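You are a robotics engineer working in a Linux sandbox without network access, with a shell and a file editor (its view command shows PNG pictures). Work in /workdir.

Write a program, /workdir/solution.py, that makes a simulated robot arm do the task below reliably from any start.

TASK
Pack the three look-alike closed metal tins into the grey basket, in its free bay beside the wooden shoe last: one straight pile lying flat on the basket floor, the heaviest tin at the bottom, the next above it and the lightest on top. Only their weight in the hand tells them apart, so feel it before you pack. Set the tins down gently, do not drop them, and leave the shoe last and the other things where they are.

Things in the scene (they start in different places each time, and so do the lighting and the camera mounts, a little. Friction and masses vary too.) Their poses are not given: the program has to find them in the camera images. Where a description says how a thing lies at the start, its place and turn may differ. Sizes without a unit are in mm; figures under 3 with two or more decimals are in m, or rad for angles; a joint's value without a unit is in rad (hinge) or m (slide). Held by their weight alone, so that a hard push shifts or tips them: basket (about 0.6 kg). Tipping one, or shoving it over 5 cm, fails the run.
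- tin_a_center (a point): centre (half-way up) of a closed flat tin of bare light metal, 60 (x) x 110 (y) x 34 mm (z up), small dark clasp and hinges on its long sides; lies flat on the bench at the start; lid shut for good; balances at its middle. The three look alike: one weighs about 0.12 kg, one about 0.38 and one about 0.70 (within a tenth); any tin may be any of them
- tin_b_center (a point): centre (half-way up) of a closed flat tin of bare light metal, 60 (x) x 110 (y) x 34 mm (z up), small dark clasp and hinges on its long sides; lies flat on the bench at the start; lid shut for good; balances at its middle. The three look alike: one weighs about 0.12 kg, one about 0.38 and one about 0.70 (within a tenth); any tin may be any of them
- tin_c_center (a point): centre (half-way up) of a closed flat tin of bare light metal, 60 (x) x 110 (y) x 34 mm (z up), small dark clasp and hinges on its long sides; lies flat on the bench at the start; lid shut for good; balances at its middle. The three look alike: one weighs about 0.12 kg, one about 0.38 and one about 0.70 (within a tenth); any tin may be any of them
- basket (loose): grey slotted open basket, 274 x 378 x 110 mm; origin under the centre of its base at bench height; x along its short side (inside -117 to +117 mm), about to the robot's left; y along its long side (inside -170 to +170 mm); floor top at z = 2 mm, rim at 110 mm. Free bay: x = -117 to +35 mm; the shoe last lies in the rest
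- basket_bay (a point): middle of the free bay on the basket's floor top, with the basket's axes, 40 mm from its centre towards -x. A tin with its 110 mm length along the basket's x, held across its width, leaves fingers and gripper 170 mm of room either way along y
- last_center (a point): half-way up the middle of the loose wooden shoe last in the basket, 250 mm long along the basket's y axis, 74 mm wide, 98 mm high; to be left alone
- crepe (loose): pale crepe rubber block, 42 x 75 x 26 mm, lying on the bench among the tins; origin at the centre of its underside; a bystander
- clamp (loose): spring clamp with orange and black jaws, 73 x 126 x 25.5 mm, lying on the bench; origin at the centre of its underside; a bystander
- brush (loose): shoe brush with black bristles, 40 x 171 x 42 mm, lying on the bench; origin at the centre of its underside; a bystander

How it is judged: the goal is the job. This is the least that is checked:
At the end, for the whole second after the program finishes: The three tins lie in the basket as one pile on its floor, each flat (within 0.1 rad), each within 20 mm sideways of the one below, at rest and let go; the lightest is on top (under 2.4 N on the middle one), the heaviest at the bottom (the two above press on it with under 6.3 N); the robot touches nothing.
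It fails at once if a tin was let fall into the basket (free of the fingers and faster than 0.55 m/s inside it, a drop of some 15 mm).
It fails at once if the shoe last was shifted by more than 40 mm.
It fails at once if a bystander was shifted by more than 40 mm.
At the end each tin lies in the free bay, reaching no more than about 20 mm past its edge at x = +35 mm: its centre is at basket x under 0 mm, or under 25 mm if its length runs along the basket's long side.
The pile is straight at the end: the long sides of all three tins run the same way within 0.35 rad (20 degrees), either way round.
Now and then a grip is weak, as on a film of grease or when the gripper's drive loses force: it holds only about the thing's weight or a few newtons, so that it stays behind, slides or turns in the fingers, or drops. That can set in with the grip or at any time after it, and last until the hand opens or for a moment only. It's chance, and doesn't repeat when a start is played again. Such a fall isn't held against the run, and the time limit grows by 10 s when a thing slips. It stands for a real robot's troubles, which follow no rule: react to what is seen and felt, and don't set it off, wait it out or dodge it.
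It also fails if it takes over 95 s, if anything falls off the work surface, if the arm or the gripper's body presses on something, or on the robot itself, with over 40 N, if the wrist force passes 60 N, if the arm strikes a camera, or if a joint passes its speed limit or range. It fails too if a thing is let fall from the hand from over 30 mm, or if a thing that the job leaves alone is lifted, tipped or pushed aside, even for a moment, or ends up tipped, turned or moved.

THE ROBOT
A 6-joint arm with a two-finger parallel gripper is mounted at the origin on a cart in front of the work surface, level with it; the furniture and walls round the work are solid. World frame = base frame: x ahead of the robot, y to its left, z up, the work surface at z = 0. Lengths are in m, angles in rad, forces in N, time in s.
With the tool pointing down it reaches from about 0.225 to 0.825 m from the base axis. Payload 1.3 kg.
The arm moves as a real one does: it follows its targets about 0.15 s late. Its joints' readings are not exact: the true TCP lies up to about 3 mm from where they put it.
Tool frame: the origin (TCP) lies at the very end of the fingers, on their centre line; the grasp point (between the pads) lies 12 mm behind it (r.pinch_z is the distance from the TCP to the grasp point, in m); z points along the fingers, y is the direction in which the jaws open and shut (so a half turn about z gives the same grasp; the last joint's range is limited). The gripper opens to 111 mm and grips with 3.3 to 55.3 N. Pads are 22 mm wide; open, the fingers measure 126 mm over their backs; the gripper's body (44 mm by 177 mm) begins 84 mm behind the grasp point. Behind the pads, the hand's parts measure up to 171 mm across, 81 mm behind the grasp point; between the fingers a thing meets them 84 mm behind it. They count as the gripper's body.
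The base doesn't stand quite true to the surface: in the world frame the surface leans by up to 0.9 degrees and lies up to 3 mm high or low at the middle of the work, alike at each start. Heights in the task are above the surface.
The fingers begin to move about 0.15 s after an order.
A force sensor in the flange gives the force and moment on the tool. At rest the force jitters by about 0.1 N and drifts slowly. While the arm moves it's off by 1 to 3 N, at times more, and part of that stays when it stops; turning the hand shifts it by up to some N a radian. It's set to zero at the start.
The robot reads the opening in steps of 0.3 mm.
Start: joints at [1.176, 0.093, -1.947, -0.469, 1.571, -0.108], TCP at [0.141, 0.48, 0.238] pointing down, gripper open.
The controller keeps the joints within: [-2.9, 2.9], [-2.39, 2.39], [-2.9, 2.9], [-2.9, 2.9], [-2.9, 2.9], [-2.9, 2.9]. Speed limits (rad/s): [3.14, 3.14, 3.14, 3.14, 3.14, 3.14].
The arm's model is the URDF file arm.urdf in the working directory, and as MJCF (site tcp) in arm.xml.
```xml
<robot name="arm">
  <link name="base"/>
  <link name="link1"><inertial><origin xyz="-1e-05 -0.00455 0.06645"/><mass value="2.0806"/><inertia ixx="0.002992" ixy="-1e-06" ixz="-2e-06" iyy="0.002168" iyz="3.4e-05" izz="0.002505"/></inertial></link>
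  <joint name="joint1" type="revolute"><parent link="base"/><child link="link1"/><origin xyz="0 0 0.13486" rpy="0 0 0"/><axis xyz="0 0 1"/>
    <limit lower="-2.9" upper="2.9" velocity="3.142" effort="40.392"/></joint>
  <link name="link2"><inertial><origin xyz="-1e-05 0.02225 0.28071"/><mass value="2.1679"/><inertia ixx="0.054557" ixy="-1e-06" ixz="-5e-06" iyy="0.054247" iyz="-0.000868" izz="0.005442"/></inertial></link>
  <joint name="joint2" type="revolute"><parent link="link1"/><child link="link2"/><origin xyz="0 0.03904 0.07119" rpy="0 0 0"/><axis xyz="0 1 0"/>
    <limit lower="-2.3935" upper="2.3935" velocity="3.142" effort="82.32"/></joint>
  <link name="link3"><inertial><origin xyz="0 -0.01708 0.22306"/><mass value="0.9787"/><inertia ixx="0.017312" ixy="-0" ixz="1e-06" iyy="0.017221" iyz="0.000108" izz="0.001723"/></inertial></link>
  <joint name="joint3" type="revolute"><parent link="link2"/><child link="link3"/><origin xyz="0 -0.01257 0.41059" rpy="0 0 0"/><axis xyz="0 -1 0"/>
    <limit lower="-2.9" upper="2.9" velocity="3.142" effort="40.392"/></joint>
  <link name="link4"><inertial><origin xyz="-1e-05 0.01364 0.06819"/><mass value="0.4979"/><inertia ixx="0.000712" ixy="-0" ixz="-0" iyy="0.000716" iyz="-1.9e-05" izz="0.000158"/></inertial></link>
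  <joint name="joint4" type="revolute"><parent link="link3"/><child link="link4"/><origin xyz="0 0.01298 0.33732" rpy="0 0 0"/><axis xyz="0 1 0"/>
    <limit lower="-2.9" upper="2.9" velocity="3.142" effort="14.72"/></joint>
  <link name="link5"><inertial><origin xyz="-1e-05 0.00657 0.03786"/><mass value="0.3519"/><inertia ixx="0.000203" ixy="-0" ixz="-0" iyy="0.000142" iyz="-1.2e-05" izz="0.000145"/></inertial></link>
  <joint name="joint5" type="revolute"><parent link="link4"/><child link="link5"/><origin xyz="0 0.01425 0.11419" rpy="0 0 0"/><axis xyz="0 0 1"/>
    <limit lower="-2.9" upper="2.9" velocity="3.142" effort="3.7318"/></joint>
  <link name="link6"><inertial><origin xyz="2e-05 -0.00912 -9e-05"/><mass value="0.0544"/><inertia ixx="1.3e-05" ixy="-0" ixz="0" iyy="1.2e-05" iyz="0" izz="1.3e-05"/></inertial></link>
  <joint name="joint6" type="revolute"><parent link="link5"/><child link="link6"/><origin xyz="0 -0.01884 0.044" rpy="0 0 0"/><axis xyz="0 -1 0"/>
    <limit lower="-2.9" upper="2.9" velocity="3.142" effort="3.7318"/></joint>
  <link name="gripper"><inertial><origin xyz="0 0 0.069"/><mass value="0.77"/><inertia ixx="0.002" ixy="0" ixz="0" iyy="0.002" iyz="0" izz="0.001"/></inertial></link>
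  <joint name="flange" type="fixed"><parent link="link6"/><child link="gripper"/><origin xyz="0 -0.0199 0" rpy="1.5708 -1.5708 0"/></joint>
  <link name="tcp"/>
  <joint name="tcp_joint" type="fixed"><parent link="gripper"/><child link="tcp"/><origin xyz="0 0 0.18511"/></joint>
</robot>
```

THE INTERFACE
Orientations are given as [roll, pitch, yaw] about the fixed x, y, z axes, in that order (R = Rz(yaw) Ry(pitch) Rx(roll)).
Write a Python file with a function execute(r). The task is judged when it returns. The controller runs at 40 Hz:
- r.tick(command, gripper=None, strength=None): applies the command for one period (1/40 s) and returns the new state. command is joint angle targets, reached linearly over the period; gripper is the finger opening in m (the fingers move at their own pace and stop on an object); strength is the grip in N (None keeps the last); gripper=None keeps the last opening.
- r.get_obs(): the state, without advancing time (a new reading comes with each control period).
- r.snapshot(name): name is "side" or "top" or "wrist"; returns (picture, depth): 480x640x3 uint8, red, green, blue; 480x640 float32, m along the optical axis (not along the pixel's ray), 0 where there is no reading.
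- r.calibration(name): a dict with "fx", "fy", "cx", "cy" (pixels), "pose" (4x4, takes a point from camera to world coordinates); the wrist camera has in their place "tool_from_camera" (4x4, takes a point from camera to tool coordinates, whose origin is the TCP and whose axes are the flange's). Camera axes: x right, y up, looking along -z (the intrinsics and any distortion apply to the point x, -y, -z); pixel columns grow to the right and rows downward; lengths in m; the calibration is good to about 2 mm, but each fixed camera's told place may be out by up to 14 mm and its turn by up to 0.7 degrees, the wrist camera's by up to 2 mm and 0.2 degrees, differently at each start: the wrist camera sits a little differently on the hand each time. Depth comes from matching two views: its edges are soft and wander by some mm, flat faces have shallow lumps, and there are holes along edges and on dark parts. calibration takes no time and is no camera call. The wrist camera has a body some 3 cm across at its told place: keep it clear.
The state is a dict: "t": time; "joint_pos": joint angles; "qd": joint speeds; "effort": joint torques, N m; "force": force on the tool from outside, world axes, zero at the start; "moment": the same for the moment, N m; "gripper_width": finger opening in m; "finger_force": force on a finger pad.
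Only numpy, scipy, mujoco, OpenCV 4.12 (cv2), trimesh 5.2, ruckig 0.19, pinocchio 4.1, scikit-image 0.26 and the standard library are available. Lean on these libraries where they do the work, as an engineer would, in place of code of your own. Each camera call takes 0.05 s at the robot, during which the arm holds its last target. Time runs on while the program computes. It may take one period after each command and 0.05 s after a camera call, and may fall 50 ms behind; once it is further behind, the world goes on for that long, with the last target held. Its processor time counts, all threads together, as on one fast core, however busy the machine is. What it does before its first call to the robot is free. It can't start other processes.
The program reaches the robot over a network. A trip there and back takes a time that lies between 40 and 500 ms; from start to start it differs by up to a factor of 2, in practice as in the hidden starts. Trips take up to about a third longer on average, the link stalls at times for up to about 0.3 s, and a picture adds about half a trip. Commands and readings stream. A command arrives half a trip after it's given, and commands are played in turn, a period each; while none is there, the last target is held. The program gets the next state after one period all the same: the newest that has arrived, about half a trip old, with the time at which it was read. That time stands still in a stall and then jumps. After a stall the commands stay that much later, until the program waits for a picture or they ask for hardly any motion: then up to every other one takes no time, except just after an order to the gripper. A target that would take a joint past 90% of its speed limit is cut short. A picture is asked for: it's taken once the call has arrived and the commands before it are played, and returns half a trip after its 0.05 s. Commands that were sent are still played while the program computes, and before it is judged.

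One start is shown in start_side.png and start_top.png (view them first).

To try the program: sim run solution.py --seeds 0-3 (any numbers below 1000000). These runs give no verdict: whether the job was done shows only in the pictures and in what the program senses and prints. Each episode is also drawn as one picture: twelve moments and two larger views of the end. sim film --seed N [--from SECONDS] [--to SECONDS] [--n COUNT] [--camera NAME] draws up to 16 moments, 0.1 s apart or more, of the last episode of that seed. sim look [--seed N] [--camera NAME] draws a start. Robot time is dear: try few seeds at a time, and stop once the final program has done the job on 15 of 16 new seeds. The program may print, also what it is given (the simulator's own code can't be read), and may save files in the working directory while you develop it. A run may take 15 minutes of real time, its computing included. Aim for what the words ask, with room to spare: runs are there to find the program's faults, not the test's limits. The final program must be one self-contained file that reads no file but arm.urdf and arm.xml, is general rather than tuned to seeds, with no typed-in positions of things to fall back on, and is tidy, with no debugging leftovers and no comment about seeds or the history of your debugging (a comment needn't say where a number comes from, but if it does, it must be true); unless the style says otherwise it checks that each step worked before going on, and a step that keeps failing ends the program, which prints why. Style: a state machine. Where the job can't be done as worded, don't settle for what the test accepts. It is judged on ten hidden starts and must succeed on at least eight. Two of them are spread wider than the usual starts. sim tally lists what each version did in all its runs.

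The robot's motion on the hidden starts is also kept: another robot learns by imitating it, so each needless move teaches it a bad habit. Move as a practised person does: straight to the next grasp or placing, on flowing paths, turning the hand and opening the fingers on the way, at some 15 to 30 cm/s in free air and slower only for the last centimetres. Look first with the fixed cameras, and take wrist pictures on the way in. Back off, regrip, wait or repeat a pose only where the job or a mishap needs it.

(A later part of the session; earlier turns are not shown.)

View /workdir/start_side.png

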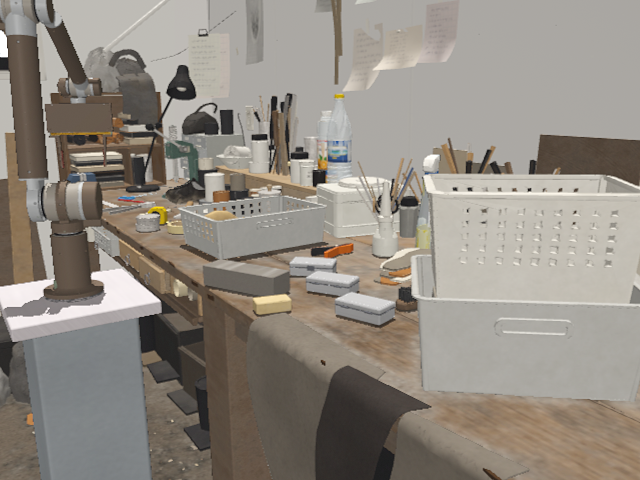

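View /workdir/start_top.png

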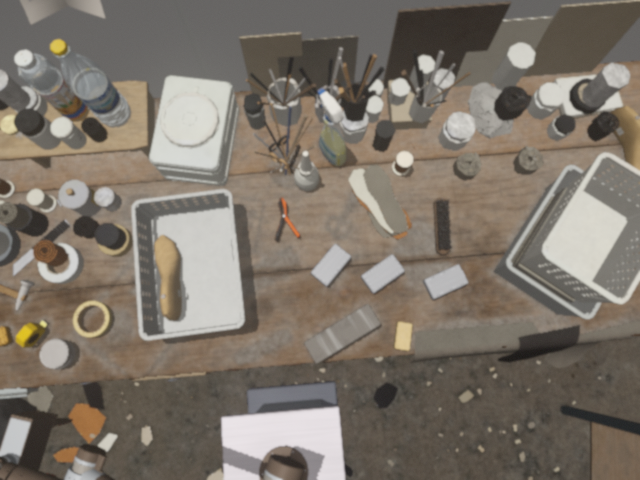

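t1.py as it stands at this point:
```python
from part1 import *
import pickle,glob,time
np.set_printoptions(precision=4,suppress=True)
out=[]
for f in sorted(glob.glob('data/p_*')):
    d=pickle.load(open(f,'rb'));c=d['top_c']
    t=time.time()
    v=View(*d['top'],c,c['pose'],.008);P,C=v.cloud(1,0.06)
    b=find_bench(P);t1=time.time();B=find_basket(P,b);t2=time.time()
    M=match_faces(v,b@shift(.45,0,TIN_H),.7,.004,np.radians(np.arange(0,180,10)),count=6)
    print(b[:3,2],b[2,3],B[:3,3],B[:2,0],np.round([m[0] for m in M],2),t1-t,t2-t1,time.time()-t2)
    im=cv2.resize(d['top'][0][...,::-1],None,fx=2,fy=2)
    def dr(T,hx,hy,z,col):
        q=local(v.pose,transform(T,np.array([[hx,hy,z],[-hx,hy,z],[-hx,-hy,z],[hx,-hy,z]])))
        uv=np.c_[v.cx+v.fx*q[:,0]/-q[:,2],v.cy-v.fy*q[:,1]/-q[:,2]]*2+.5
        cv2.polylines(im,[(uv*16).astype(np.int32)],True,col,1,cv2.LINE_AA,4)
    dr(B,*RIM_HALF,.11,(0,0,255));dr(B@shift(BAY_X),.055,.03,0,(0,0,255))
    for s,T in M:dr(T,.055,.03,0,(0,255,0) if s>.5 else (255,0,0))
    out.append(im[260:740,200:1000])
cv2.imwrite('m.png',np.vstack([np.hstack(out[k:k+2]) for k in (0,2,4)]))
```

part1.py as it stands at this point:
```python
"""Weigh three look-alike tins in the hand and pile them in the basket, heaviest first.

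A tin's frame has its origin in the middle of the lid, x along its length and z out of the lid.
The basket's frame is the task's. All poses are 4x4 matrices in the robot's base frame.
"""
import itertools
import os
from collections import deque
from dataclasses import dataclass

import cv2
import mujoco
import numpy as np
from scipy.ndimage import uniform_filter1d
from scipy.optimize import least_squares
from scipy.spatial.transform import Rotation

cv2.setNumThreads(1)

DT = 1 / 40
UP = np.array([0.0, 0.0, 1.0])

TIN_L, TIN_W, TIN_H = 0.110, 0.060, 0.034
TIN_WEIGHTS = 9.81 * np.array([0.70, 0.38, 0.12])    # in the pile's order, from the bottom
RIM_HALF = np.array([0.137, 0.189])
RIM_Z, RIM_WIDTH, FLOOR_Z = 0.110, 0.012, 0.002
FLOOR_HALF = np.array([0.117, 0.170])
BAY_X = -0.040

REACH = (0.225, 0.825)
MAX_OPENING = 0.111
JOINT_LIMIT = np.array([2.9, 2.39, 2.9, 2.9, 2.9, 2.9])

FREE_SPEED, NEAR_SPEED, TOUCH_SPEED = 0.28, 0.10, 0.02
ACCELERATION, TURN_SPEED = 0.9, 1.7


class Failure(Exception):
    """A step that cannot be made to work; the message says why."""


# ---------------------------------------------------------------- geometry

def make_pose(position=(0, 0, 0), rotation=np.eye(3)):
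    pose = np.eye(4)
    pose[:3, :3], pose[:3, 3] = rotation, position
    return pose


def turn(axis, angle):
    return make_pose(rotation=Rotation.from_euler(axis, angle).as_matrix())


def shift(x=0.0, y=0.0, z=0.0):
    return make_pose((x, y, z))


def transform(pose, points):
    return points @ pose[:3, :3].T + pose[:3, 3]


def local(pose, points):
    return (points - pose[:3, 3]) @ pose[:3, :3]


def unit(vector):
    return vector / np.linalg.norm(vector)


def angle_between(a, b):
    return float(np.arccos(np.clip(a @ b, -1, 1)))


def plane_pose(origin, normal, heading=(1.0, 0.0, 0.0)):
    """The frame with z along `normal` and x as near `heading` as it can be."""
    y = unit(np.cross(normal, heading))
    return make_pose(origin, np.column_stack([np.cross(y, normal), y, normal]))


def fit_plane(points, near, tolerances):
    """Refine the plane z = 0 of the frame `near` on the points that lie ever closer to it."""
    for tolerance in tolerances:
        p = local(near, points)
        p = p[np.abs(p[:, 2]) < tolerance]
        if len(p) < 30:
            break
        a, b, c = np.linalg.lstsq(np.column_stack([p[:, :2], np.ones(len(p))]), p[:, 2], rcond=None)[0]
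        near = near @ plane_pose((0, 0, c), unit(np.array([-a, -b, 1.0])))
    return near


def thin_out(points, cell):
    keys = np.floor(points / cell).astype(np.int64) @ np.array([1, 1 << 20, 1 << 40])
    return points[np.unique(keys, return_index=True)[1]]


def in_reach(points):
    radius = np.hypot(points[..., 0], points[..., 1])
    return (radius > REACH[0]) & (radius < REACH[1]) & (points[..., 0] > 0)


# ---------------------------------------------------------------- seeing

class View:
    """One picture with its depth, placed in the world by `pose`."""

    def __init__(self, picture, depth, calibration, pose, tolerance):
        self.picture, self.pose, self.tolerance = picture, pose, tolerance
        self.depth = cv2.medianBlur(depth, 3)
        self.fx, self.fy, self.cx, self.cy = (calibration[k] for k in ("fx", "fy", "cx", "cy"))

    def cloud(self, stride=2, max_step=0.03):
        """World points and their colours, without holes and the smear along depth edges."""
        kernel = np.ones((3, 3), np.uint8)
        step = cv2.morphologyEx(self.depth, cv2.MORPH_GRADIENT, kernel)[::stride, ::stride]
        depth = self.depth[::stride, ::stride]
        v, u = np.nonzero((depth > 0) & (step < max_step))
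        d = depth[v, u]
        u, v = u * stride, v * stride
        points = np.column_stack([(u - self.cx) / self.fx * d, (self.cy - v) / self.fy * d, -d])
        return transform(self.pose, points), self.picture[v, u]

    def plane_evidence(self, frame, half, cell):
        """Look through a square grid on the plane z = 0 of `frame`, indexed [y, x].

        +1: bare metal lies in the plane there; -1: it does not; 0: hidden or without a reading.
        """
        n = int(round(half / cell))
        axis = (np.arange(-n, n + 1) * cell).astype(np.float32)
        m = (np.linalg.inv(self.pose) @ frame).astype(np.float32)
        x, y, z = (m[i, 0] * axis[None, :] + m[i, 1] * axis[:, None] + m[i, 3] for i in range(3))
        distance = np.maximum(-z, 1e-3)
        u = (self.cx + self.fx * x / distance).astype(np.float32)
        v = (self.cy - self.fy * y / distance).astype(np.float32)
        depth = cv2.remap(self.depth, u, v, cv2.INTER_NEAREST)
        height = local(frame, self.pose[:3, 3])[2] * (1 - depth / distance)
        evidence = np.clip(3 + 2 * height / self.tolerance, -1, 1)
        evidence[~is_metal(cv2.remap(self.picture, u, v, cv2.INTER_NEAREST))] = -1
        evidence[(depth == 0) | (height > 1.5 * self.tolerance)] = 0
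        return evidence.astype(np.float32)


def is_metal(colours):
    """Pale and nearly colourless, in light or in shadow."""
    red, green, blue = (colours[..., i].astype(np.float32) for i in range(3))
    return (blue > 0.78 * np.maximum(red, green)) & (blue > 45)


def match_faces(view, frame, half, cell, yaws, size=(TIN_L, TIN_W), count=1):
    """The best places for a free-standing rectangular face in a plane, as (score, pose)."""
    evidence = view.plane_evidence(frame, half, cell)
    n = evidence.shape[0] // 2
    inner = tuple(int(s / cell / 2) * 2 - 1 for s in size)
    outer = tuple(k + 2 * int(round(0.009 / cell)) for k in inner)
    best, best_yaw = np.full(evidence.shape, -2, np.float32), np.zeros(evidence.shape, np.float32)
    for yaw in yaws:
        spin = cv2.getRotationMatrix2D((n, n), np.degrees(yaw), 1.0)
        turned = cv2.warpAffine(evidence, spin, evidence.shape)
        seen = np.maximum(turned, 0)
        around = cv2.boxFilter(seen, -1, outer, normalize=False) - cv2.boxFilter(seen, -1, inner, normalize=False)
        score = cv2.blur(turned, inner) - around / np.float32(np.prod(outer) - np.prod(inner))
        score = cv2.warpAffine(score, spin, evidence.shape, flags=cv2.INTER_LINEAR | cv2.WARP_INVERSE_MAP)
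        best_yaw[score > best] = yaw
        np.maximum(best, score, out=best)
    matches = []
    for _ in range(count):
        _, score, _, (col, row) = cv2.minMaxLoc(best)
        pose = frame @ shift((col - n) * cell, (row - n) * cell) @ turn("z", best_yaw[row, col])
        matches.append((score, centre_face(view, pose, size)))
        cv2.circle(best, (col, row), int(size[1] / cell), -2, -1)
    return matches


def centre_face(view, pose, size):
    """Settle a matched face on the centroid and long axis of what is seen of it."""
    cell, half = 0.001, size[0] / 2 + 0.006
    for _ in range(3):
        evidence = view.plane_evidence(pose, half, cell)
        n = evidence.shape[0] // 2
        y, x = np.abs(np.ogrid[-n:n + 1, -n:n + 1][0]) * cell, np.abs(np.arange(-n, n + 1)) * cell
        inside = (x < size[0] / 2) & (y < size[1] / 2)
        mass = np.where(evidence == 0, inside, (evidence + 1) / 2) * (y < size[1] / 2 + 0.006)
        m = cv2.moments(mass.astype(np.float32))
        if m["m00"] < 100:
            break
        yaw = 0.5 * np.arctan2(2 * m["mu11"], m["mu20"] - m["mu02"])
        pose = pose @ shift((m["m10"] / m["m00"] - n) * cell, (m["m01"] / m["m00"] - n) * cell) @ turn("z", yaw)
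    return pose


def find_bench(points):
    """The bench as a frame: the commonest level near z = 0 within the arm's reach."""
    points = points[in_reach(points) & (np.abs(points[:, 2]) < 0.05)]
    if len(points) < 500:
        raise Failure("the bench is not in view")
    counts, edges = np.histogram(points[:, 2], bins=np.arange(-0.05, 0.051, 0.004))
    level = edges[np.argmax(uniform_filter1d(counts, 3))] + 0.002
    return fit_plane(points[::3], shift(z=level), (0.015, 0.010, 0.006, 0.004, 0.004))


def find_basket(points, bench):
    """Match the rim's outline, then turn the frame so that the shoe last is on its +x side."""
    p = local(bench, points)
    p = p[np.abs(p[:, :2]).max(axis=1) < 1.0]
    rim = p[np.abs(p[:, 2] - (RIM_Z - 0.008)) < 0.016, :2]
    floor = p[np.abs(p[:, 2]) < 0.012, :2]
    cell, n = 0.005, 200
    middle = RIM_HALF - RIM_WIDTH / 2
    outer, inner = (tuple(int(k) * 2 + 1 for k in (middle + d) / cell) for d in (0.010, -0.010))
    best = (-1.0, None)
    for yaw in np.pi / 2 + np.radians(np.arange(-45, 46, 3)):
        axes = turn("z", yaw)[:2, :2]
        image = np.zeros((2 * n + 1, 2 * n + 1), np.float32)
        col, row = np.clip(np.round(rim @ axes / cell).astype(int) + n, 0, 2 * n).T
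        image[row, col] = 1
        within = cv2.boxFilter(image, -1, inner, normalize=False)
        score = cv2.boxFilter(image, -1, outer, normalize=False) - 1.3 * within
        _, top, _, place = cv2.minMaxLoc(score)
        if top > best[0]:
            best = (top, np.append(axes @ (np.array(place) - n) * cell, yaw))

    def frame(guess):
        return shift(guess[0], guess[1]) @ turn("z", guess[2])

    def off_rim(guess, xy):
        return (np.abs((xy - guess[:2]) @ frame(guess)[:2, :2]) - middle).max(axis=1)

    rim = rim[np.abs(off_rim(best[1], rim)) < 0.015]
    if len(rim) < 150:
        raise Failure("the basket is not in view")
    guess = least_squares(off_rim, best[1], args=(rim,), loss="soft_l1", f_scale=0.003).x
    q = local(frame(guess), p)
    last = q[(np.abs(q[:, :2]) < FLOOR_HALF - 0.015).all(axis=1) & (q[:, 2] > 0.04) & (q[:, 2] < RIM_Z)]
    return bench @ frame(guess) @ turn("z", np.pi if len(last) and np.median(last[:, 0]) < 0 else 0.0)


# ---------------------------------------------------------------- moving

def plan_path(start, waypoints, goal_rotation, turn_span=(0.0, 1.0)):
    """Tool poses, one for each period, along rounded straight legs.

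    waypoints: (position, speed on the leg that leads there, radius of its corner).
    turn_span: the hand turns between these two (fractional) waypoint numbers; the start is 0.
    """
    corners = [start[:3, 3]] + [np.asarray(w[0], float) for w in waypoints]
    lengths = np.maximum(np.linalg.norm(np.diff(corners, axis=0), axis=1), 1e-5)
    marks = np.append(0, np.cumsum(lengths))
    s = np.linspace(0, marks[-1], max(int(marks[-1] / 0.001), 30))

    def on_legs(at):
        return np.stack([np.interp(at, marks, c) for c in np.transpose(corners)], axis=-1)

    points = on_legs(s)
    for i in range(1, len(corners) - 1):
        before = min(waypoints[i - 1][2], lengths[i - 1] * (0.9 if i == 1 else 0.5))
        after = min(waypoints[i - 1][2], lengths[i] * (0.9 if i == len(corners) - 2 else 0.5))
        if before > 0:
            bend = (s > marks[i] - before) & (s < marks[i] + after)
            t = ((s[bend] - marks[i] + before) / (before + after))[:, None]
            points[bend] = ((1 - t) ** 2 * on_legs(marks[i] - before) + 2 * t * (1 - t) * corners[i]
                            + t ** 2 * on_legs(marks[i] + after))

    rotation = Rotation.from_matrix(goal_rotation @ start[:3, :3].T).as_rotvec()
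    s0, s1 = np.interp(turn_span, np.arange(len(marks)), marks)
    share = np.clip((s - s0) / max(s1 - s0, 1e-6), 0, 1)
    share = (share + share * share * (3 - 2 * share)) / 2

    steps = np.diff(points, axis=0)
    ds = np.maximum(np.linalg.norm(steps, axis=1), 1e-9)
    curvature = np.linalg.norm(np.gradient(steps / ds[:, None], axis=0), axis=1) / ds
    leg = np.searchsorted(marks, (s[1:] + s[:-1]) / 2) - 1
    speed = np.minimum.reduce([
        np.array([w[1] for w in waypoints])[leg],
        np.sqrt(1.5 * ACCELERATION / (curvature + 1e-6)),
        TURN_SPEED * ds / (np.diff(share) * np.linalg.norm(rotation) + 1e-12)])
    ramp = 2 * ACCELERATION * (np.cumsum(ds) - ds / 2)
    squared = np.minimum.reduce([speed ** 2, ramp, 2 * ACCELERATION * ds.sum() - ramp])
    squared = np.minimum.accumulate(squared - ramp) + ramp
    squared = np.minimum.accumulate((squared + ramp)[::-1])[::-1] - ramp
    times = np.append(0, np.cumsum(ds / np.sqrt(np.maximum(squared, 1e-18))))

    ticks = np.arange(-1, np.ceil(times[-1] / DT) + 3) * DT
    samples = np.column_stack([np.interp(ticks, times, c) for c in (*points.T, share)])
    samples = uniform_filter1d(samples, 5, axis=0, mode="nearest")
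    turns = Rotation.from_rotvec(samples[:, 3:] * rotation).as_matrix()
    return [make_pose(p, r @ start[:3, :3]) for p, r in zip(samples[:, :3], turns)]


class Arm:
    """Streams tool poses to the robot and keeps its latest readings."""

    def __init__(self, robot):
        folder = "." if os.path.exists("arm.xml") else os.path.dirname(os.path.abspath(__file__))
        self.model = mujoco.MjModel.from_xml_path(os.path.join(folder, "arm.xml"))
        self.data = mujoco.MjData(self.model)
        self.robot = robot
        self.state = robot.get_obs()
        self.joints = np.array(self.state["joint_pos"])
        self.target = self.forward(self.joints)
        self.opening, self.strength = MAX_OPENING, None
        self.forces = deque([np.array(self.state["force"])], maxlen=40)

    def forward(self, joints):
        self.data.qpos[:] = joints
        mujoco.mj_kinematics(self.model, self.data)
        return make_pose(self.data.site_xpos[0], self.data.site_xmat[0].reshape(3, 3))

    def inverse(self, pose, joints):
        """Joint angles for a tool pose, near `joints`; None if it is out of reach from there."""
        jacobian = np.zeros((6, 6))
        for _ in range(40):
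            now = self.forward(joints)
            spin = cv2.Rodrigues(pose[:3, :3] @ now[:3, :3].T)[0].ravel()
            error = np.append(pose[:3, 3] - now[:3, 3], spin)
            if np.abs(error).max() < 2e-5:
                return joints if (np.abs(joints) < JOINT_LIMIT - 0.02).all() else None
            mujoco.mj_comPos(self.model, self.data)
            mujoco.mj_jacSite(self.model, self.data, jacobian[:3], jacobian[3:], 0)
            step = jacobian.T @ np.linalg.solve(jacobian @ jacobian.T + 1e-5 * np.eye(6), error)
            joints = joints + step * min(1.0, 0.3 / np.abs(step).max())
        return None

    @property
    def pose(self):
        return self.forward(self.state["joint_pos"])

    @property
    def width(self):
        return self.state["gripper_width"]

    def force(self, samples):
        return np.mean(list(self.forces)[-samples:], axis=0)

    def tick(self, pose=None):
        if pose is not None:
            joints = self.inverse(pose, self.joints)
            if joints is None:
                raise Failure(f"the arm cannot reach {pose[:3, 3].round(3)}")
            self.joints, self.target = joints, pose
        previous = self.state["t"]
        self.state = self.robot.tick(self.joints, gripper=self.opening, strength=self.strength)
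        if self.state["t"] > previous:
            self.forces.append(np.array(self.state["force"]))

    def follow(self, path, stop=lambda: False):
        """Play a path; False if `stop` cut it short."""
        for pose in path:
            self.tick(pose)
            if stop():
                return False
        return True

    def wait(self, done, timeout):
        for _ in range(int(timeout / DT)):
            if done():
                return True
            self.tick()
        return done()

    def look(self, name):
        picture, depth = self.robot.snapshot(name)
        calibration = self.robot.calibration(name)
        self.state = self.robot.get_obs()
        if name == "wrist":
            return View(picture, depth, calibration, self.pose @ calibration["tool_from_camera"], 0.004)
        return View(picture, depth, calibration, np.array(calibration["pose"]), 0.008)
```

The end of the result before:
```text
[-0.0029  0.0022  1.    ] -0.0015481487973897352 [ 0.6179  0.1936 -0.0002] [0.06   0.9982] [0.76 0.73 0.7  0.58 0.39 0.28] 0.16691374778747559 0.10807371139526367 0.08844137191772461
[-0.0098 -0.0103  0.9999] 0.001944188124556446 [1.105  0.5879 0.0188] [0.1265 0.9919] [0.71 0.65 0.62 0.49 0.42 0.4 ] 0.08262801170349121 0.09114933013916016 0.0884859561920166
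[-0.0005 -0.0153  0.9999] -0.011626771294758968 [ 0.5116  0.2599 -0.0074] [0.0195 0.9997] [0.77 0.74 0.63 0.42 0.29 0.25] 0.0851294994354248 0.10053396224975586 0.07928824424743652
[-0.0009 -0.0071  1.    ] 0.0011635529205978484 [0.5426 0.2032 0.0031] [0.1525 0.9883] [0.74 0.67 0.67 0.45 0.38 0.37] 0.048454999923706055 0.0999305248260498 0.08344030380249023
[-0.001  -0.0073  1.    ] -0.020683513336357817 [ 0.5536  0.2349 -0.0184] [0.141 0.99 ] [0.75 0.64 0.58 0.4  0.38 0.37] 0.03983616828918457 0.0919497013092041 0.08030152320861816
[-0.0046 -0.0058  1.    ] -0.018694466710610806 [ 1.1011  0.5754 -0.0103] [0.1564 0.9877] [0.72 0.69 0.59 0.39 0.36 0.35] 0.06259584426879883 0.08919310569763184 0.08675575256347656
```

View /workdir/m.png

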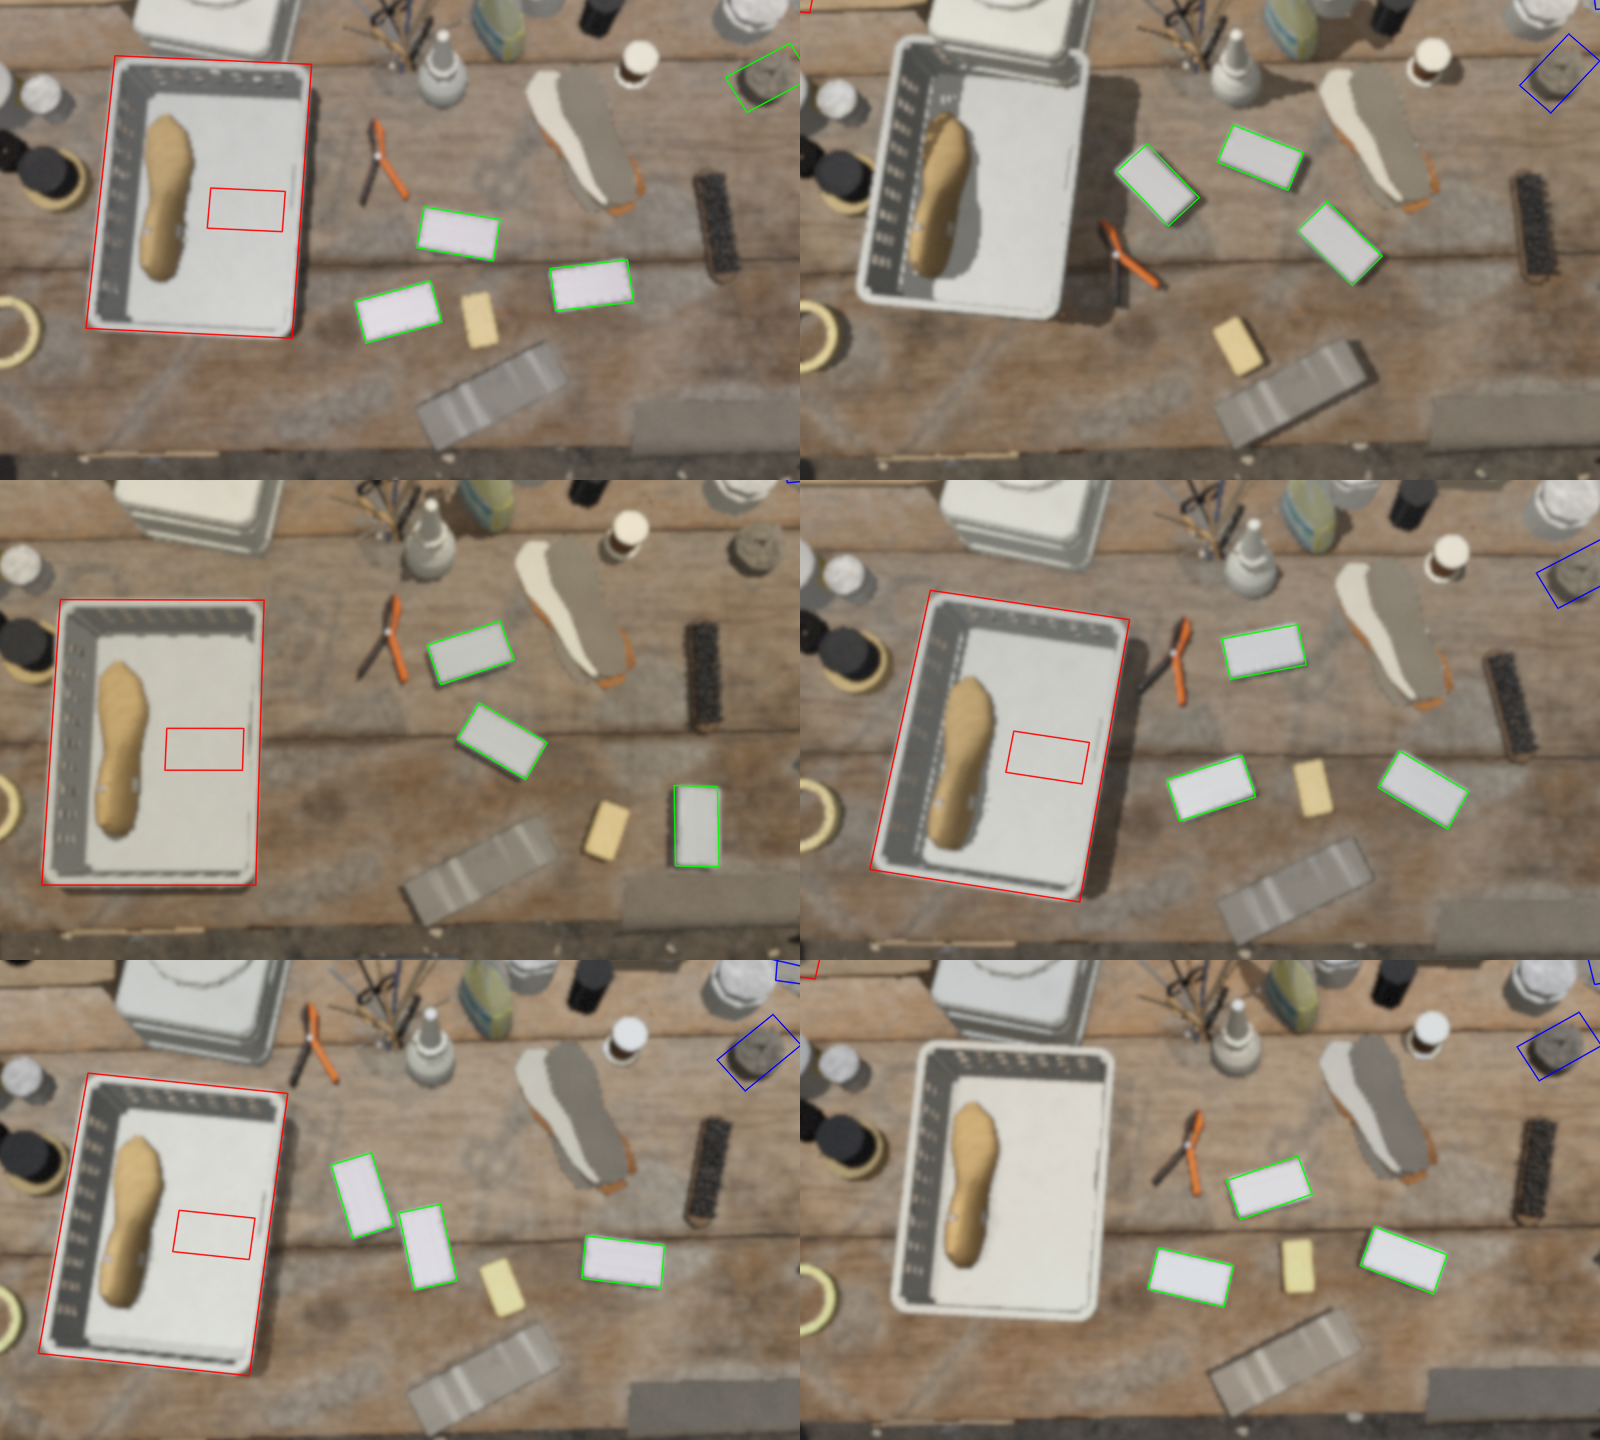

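```bash
cd /workdir; python3 - <<'E'
s=open('part1.py').read()
a=s.index("    p = local(bench, points)\n    p = p[np.abs(p[:, :2]).max"); b=s.index("    def frame(guess)")
s=s[:a]+'''    p = local(bench, points)
    p = p[(np.hypot(p[:, 0], p[:, 1]) < REACH[1] + RIM_HALF[1]) & (p[:, 0] > 0)]
    rim = p[np.abs(p[:, 2] - (RIM_Z - 0.008)) < 0.016, :2]
    cell, n = 0.005, 205
    middle = RIM_HALF - RIM_WIDTH / 2
    (across, along), (long_x, long_y) = np.round(middle / cell).astype(int), (middle / cell).astype(int) * 2 - 3
    reachable = in_reach(np.dstack(np.meshgrid(np.arange(-n, n + 1), np.arange(-n, n + 1))) * cell)
    best = (-1.0, None)
    for yaw in np.pi / 2 + np.radians(np.arange(-45, 46, 3)):
        axes = turn("z", yaw)[:2, :2]
        image = np.zeros((2 * n + 1, 2 * n + 1), np.float32)
        col, row = np.round(rim @ axes / cell).astype(int).T + n
        image[row, col] = 1
        ends = np.sqrt(np.abs(cv2.blur(cv2.dilate(image, np.ones((3, 1))), (long_x, 1))))
        sides = np.sqrt(np.abs(cv2.blur(cv2.dilate(image, np.ones((1, 3))), (1, long_y))))
        score = (np.roll(ends, along, 0) + np.roll(ends, -along, 0) + np.roll(sides, across, 1)
                 + np.roll(sides, -across, 1)) / 4 - cv2.blur(image, (long_x - 4, long_y - 4))
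        _, top, _, place = cv2.minMaxLoc(score)
        centre = axes @ (np.array(place) - n) * cell
        if top > best[0] and in_reach(centre):
            best = (top, np.append(centre, yaw))
    if best[0] < 0.6:
        raise Failure("the basket is not in view")

'''+s[b:]
s=s.replace("    reachable = in_reach(np.dstack(np.meshgrid(np.arange(-n, n + 1), np.arange(-n, n + 1))) * cell)\n","")
s=s.replace('''    if len(rim) < 150:
        raise Failure("the basket is not in view")
''','')
s=s.replace('''    inner = tuple(int(s / cell / 2) * 2 - 1 for s in size)
    outer = tuple(k + 2 * int(round(0.009 / cell)) for k in inner)
''','''    inner, edge, outer = (tuple(int((s / 2 + d) / cell) * 2 + 1 for s in size) for d in (-0.003, 0.002, 0.010))
''').replace("cv2.boxFilter(seen, -1, inner,","cv2.boxFilter(seen, -1, edge,").replace("np.prod(outer) - np.prod(inner)","np.prod(outer) - np.prod(edge)").replace("0.78 *","0.8 *")
open('part1.py','w').write(s)
E
sed 's/    if best\[0\] < 0.6:/    print(best[0])\n&/' part1.py > p1d.py; sed -i 's/part1/p1d/' t1.py; OMP_NUM_THREADS=1 python3 t1.py
cat > rec.py <<'E'

import pickle as _pk, time as _tm
class _Rec:
    def __init__(s,r): s.r=r; s.L=[]; s.S=[]; s.M=[]; s.pinch_z=r.pinch_z
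    def tick(s,q,gripper=None,strength=None):
        o=s.r.tick(q,gripper=gripper,strength=strength); s.L.append((np.array(q),gripper,strength,o)); return o
    def get_obs(s): return s.r.get_obs()
    def calibration(s,n): return s.r.calibration(n)
    def snapshot(s,n):
        o=s.r.get_obs(); x=s.r.snapshot(n); s.S.append((n,len(s.L),x,s.r.calibration(n),o,s.r.get_obs())); return x
_ex=execute
def execute(r):
    global REC
    np.set_printoptions(precision=4,suppress=True,linewidth=150)
    REC=_Rec(r)
    try: _ex(REC)
    finally:
        f='data/r_%d.pkl'%(int(_tm.time()*1000)%10**9)
        _pk.dump((REC.L,REC.S,REC.M),open(f,'wb')); print(f)
E
cat > exp.py <<'E'

def execute(r):
    A=Arm(r)
    def mark(x): REC.M.append((len(REC.L),x))
    def hold(t): A.wait(lambda:False,t)
    v=A.look('top');P,C=v.cloud(1,.06);b=find_bench(P);B=find_basket(P,b)
    M=[m[1] for m in match_faces(v,b@shift(.45,0,TIN_H),.45,.004,np.radians(np.arange(0,180,10)),count=6) if in_reach(m[1][:3,3])][:3]
    M.sort(key=lambda T:-T[1,3])
    def tool(T):
        c=[(T@turn('z',a)@turn('x',np.pi))[:3,:3] for a in (0,np.pi)]
        return max(c,key=lambda R:R[:,0]@A.target[:3,0])
    for k,T in enumerate(M):
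        p=A.target[:3,3]; h=np.r_[T[:2,3],.15]; A.opening=.111 if k==0 else .09
        A.follow(plan_path(A.target,[(np.r_[p[:2],max(p[2]+.001,.15)],FREE_SPEED,.05),(h,FREE_SPEED,0)],tool(T),(.8,2)))
        hold(.15);w=A.look('wrist');hold(.3);w2=A.look('wrist')
        for x in (w,w2):
            Pw,_=x.cloud(3);bw=find_bench(Pw)
            F=plane_pose(transform(bw,np.r_[local(bw,T[:3,3])[:2],TIN_H]),bw[:3,2],T[:3,0])
            s,W=match_faces(x,F,.11,.002,np.radians(np.arange(-8,9,4)))[0]
            Wp=fit_plane(Pw[(np.abs(local(W,Pw)[:,:2])<[.045,.022]).all(1)],W,(.008,.004))
            print('tin',round(s,2),W[:3,3],W[:3,3]-T[:3,3],np.degrees(angle_between(W[:3,0],T[:3,0])).round(2),'bench',bw[:3,2],bw[2,3].round(4),'lid',local(W,Wp[:3,3])[2].round(4),Wp[:3,2])
        g=(W@shift(z=-.026))[:3,3];A.opening=.08
        A.follow(plan_path(A.target,[(g+[0,0,.05],FREE_SPEED,.03),(g,NEAR_SPEED,0)],tool(W)))
        mark('down');hold(.5);print('track',A.pose[:3,3]-g);A.opening=.04;A.strength=35;mark('close');hold(1.)
        mark('lift');A.follow(plan_path(A.target,[(g+[0,0,.015],NEAR_SPEED,0)],tool(W)));hold(1.2);A.look('wrist');print('track',A.pose[:3,3]-g-[0,0,.015],A.width)
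        mark('lower');A.follow(plan_path(A.target,[(g+[0,0,.005],NEAR_SPEED,0),(g-[0,0,.003],TOUCH_SPEED,0)],tool(W)),lambda:False);hold(.4)
        if k==2:
            mark('carry');t=(B@shift(BAY_X,0,.02))[:3,3]
            A.follow(plan_path(A.target,[(np.r_[g[:2],.16],FREE_SPEED,.05),(np.r_[t[:2],.16],FREE_SPEED,.05),(t+[0,0,.06],FREE_SPEED,0)],tool(B),(.8,2.2)));hold(.5);A.look('wrist')
            t[2]=transform(bw,np.r_[local(bw,t)[:2],.01])[2]
            mark('place');A.follow(plan_path(A.target,[(t+[0,0,.008],NEAR_SPEED,0),(t-[0,0,.003],TOUCH_SPEED,0)],tool(B)));hold(.4)
        mark('open');A.opening=.08;hold(.6)
    A.follow(plan_path(A.target,[(A.target[:3,3]+[0,0,.15],FREE_SPEED,0)],A.target[:3,:3]));hold(.4);A.look('wrist')
E
cat part1.py exp.py rec.py > dev.py; sim run dev.py --seeds 0,3
```

```text
0.9403666853904724
[-0.0029  0.0022  1.    ] -0.0015481487973897352 [ 0.6175  0.1937 -0.0002] [0.0597 0.9982] [0.94 0.92 0.91 0.68 0.4  0.34] 0.3417527675628662 0.11559152603149414 0.07801032066345215
0.8680436611175537
[-0.0098 -0.0103  0.9999] 0.001944188124556446 [0.6579 0.2382 0.0108] [0.1267 0.9919] [0.94 0.92 0.92 0.56 0.41 0.4 ] 0.18890094757080078 0.12711024284362793 0.08575701713562012
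0.9543302059173584
[-0.0005 -0.0153  0.9999] -0.011626771294758968 [ 0.5116  0.2599 -0.0074] [0.0193 0.9997] [0.98 0.93 0.91 0.53 0.33 0.28] 0.12996149063110352 0.1425919532775879 0.09194564819335938
0.9587361216545105
[-0.0009 -0.0071  1.    ] 0.0011635529205978484 [0.5426 0.2032 0.0031] [0.1525 0.9883] [0.94 0.94 0.91 0.53 0.49 0.41] 0.05597376823425293 0.16854095458984375 0.08753609657287598
0.9639275074005127
[-0.001  -0.0073  1.    ] -0.020683513336357817 [ 0.5536  0.2349 -0.0184] [0.141 0.99 ] [0.97 0.96 0.92 0.66 0.47 0.39] 0.04239678382873535 0.11843442916870117 0.10506510734558105
0.8991293907165527
[-0.0046 -0.0058  1.    ] -0.018694466710610806 [ 0.5988  0.1932 -0.0148] [0.0678 0.9977] [0.96 0.95 0.9  0.54 0.49 0.34] 0.08113908767700195 0.12221717834472656 0.07580876350402832
seed 0: ran (35.33 s, 0.37 s of it while the program computed)
  peaks (forces smoothed over 0.04 s; joint_speed as a share of its limit): {'wrist_N': 9.76, 'joint_speed': 0.34}
  printed:
    tin 1.0 [ 0.4874 -0.0733  0.0318] [-0.0007 -0.0031 -0.0033] 3.53 bench [-0.009  -0.0011  1.    ] -0.0065 lid 0.0018 [-0.0062  0.0015  1.    ]
    tin 1.0 [ 0.4864 -0.07    0.0323] [-0.0017  0.0002 -0.0028] 3.43 bench [-0.0107 -0.0076  0.9999] -0.0064 lid 0.0018 [-0.0086 -0.0066  0.9999]
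    track [ 0.0006 -0.0001  0.0004]
    track [-0.     -0.0001 -0.    ] 0.059736000000000004
    tin 1.0 [ 0.6859 -0.1431  0.034 ] [ 0.0037  0.0022 -0.0007] 2.13 bench [-0.0109 -0.0035  0.9999] -0.0069 lid 0.0015 [-0.0083 -0.0054  1.    ]
    tin 1.0 [ 0.6832 -0.142   0.0332] [ 0.001   0.0033 -0.0015] 1.59 bench [-0.0097 -0.0044  0.9999] -0.0067 lid 0.0016 [-0.0088 -0.0057  0.9999]
    track [ 0.0004 -0.      0.0005]
    track [ 0.0002  0.0007 -0.0001] 0.059736000000000004
    tin 1.0 [ 0.4855 -0.3688  0.0315] [ 0.0004 -0.0046 -0.0015] 0.23 bench [-0.0093 -0.0005  1.    ] -0.0068 lid 0.0016 [-0.0043 -0.0017  1.    ]
    tin 1.0 [ 0.4879 -0.3656  0.0309] [ 0.0028 -0.0014 -0.0021] 0.25 bench [-0.0117 -0.0055  0.9999] -0.0068 lid 0.0016 [-0.0091 -0.0058  0.9999]
    track [ 0.0001 -0.0002  0.0003]
    track [-0.0002  0.0001 -0.0002] 0.059736000000000004
    data/r_221267540.pkl
seed 3: ran (34.29 s, 0.38 s of it while the program computed)
  peaks (forces smoothed over 0.04 s; joint_speed as a share of its limit): {'wrist_N': 8.38, 'joint_speed': 0.34}
  printed:
    tin 1.0 [ 0.4655 -0.0577  0.0321] [ 0.0052  0.0115 -0.0019] 0.52 bench [-0.0102 -0.003   0.9999] -0.0065 lid 0.0019 [-0.0065 -0.005   1.    ]
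    tin 1.0 [ 0.4645 -0.0558  0.0323] [ 0.0042  0.0134 -0.0016] 0.84 bench [-0.0107 -0.0061  0.9999] -0.0063 lid 0.0019 [-0.0069 -0.0066  1.    ]
    track [ 0.0005 -0.0003  0.0004]
    track [-0.      0.0001 -0.    ] 0.059736000000000004
    tin 1.0 [ 0.576  -0.142   0.0332] [ 0.0056  0.0136 -0.0013] 0.3 bench [-0.0106 -0.0012  0.9999] -0.0067 lid 0.0017 [-0.0069 -0.0056  1.    ]
    tin 1.0 [ 0.5748 -0.1417  0.0327] [ 0.0045  0.014  -0.0017] 0.66 bench [-0.0118 -0.0077  0.9999] -0.0069 lid 0.0017 [-0.009  -0.0117  0.9999]
    track [0.0004 0.0007 0.0003]
    track [-0.0001  0.     -0.0001] 0.059736000000000004
    tin 0.99 [ 0.4979 -0.3295  0.0315] [ 0.0036  0.0121 -0.0031] 3.09 bench [-0.0112 -0.0008  0.9999] -0.0078 lid 0.0016 [-0.0089 -0.003   1.    ]
    tin 0.99 [ 0.4982 -0.3278  0.0314] [ 0.0039  0.0139 -0.0033] 3.04 bench [-0.012  -0.0029  0.9999] -0.0077 lid 0.0016 [-0.0082 -0.0062  0.9999]
    track [ 0.0002 -0.0001  0.0003]
    track [ 0.      0.0001 -0.    ] 0.059736000000000004
    data/r_221267137.pkl
seed 0 drawn, picture: /workdir/pics/film_8_0.png
seed 3 drawn, picture: /workdir/pics/film_8_3.png
2 run
```

```bash
cd /workdir; cat > pl.py <<'E'
import pickle,sys,numpy as np,cv2
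from part1 import *
class Dm:
    def get_obs(s): return dict(joint_pos=np.zeros(6),force=np.zeros(3))
A=Arm(Dm())
def plot(f,t0=0,t1=1e9):
    L,S,M=pickle.load(open(f,'rb'))
    t=np.array([l[3]['t'] for l in L]);g=lambda k:np.array([l[3][k] for l in L])
    pc=np.array([A.forward(l[0])[:3,3] for l in L]);pm=np.array([A.forward(q)[:3,3] for q in g('joint_pos')])
    sp=np.linalg.norm(np.gradient(pc,axis=0),axis=1)*40
    e=g('effort')
    rows=[('force',g('force'),-10,10,2),('z',np.c_[pc[:,2],pm[:,2],sp],0,.3,.05),('w,ff/500',np.c_[g('gripper_width'),g('finger_force')/500],0,.12,.02),('mom',g('moment'),-.5,.5,.25)]
    t1=min(t1,t[-1]);W=1900;ims=[]
    for n,Y,a,b,st in rows:
        H=300 if n=='force' else 150;im=np.full((H,W,3),255,'u1');X=(t-t0)/(t1-t0)*W
        for y in np.arange(a,b,st): cv2.line(im,(0,int((b-y)/(b-a)*H)),(W,int((b-y)/(b-a)*H)),(215,)*3 if abs(y)>1e-9 else (120,)*3)
        for k in range(int(t0),int(t1)+1): x=int((k-t0)/(t1-t0)*W);cv2.line(im,(x,0),(x,H),(230,)*3);cv2.putText(im,str(k),(x,H-2),0,.35,(0,0,0))
        for y,c in zip(Y.T,[(0,0,255),(0,160,0),(255,0,0)]): cv2.polylines(im,[np.c_[X,(b-y)/(b-a)*H].astype(np.int32)],False,c)
        if n=='force':
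            for j,(i,m) in enumerate(M): cv2.putText(im,m,(int(X[min(i,len(X)-1)]),12+12*(j%3)),0,.4,(0,0,0))
        cv2.putText(im,n,(0,20),0,.5,(0,0,0));ims.append(im)
    return np.vstack(ims)
if __name__=='__main__':
    cv2.imwrite('m.png',np.vstack([plot('data/r_%s.pkl'%a.split(':')[0],*map(float,a.split(':')[1:])) for a in sys.argv[1:]]))
E
python3 pl.py 221267540 221267137
```

View /workdir/m.png

View /workdir/pics/film_8_0.png

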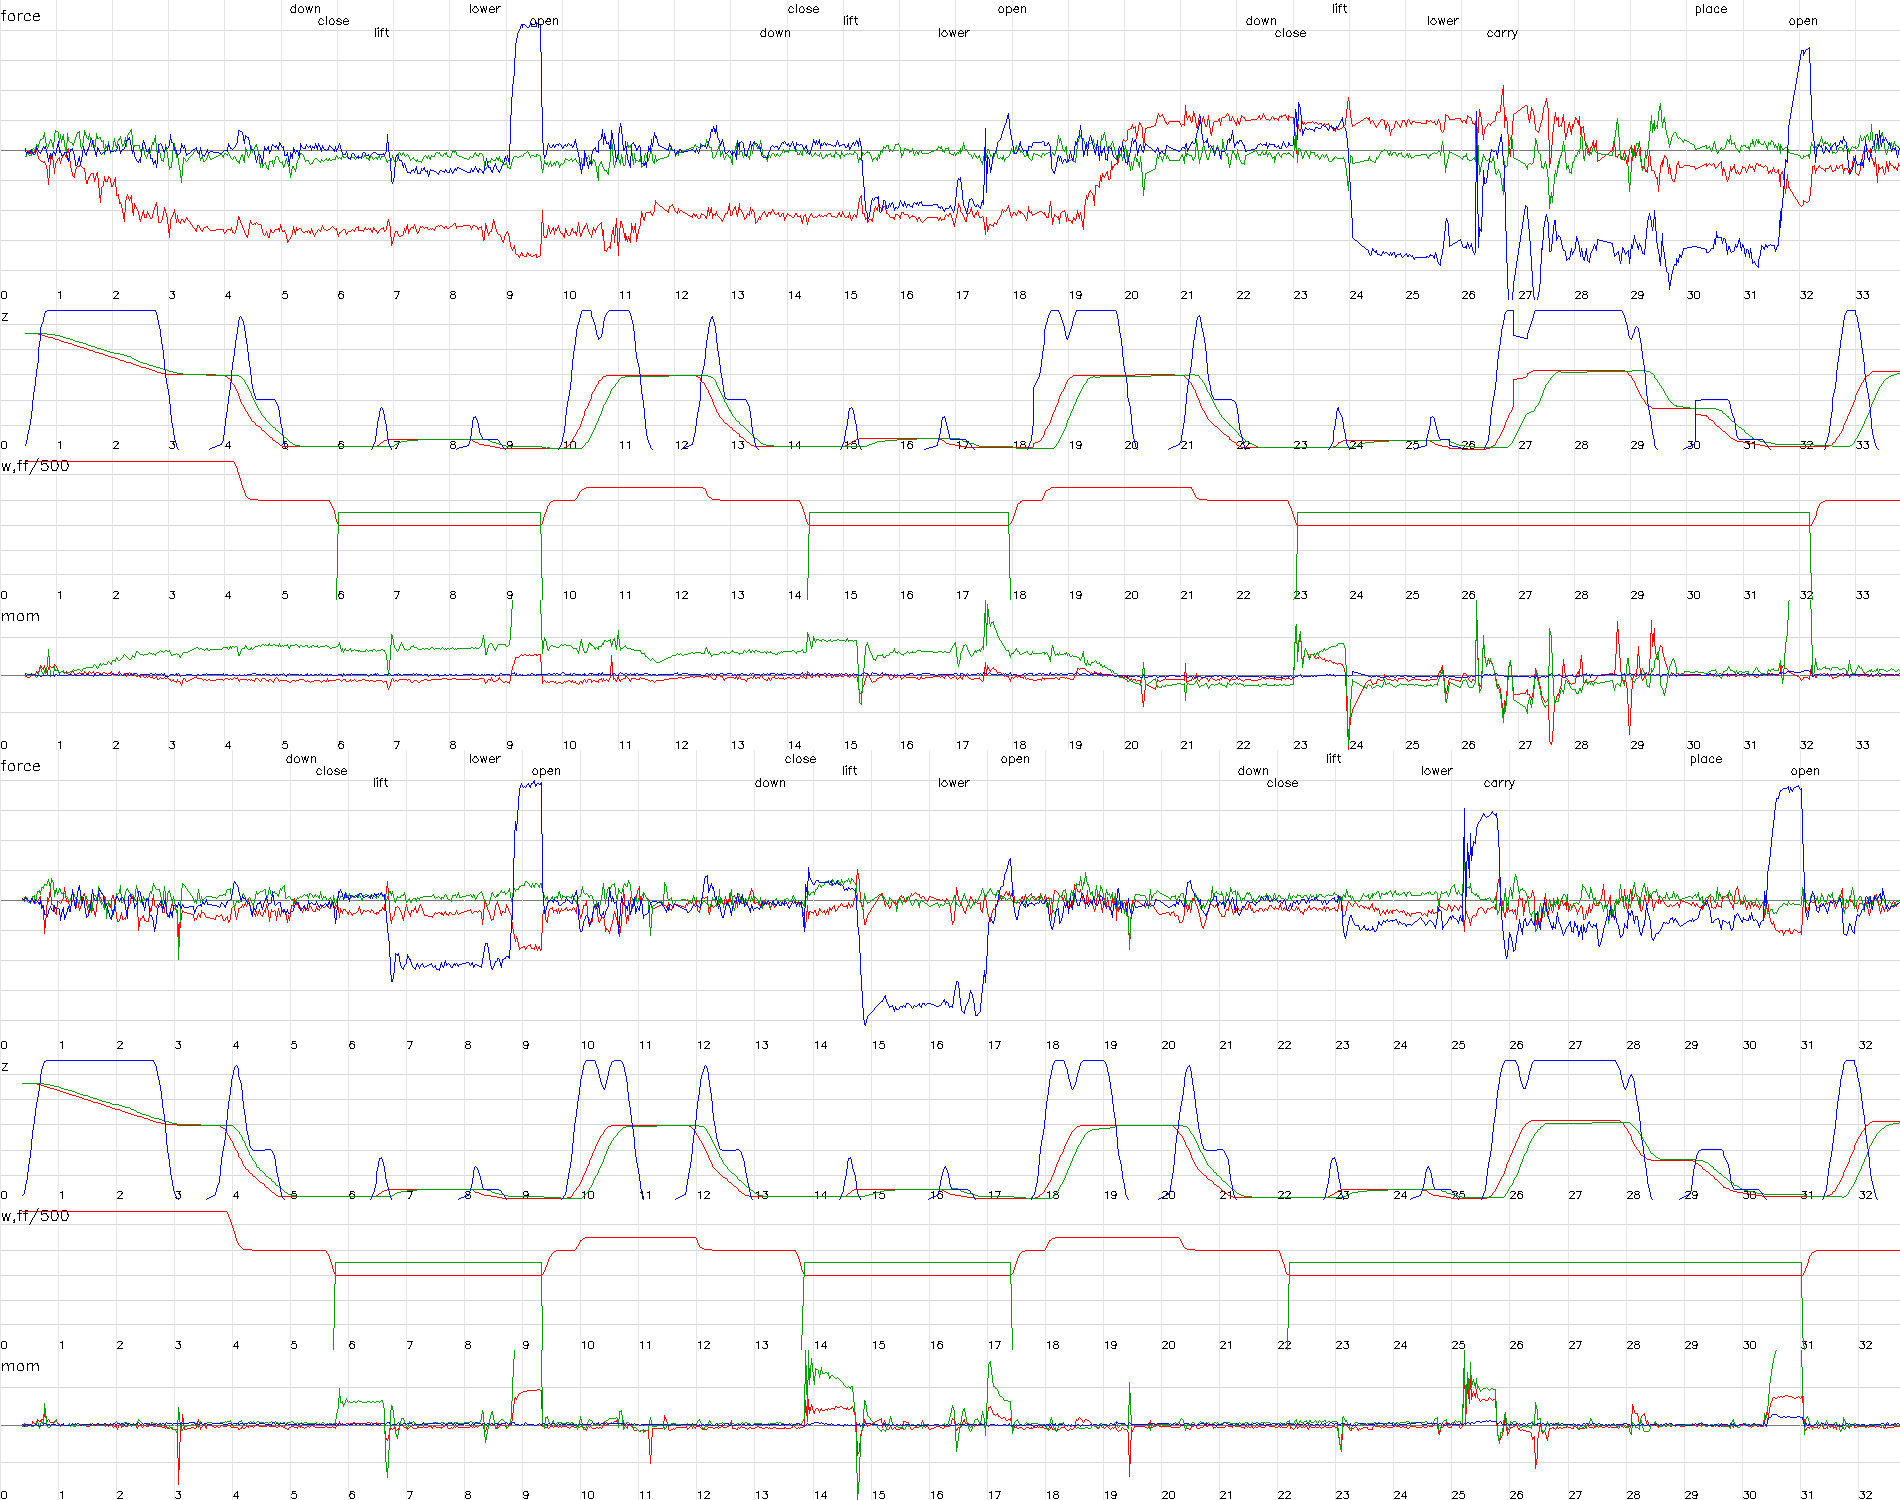

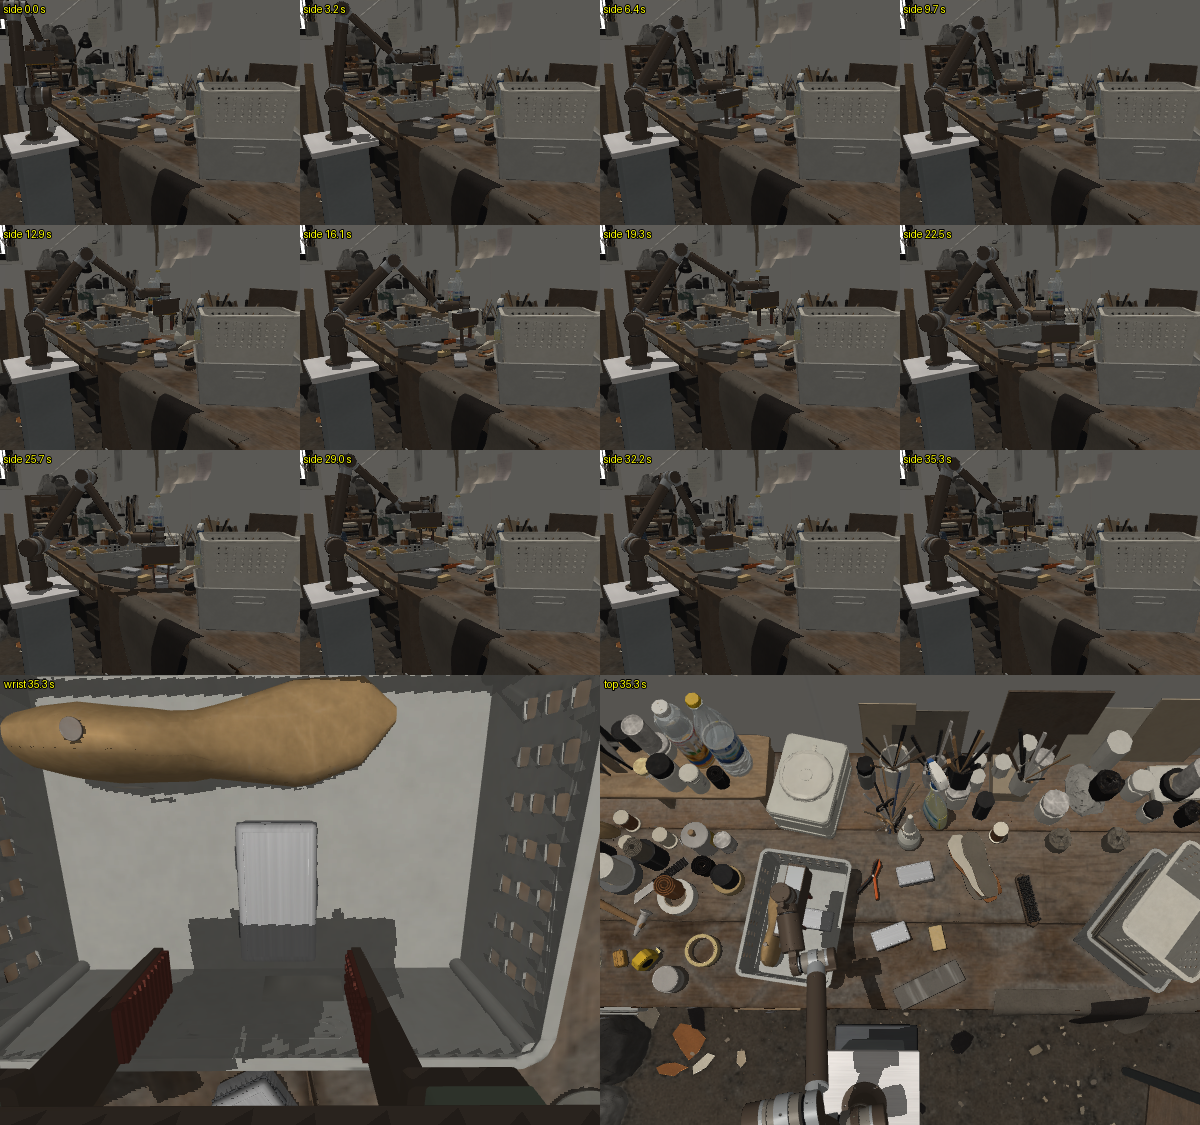

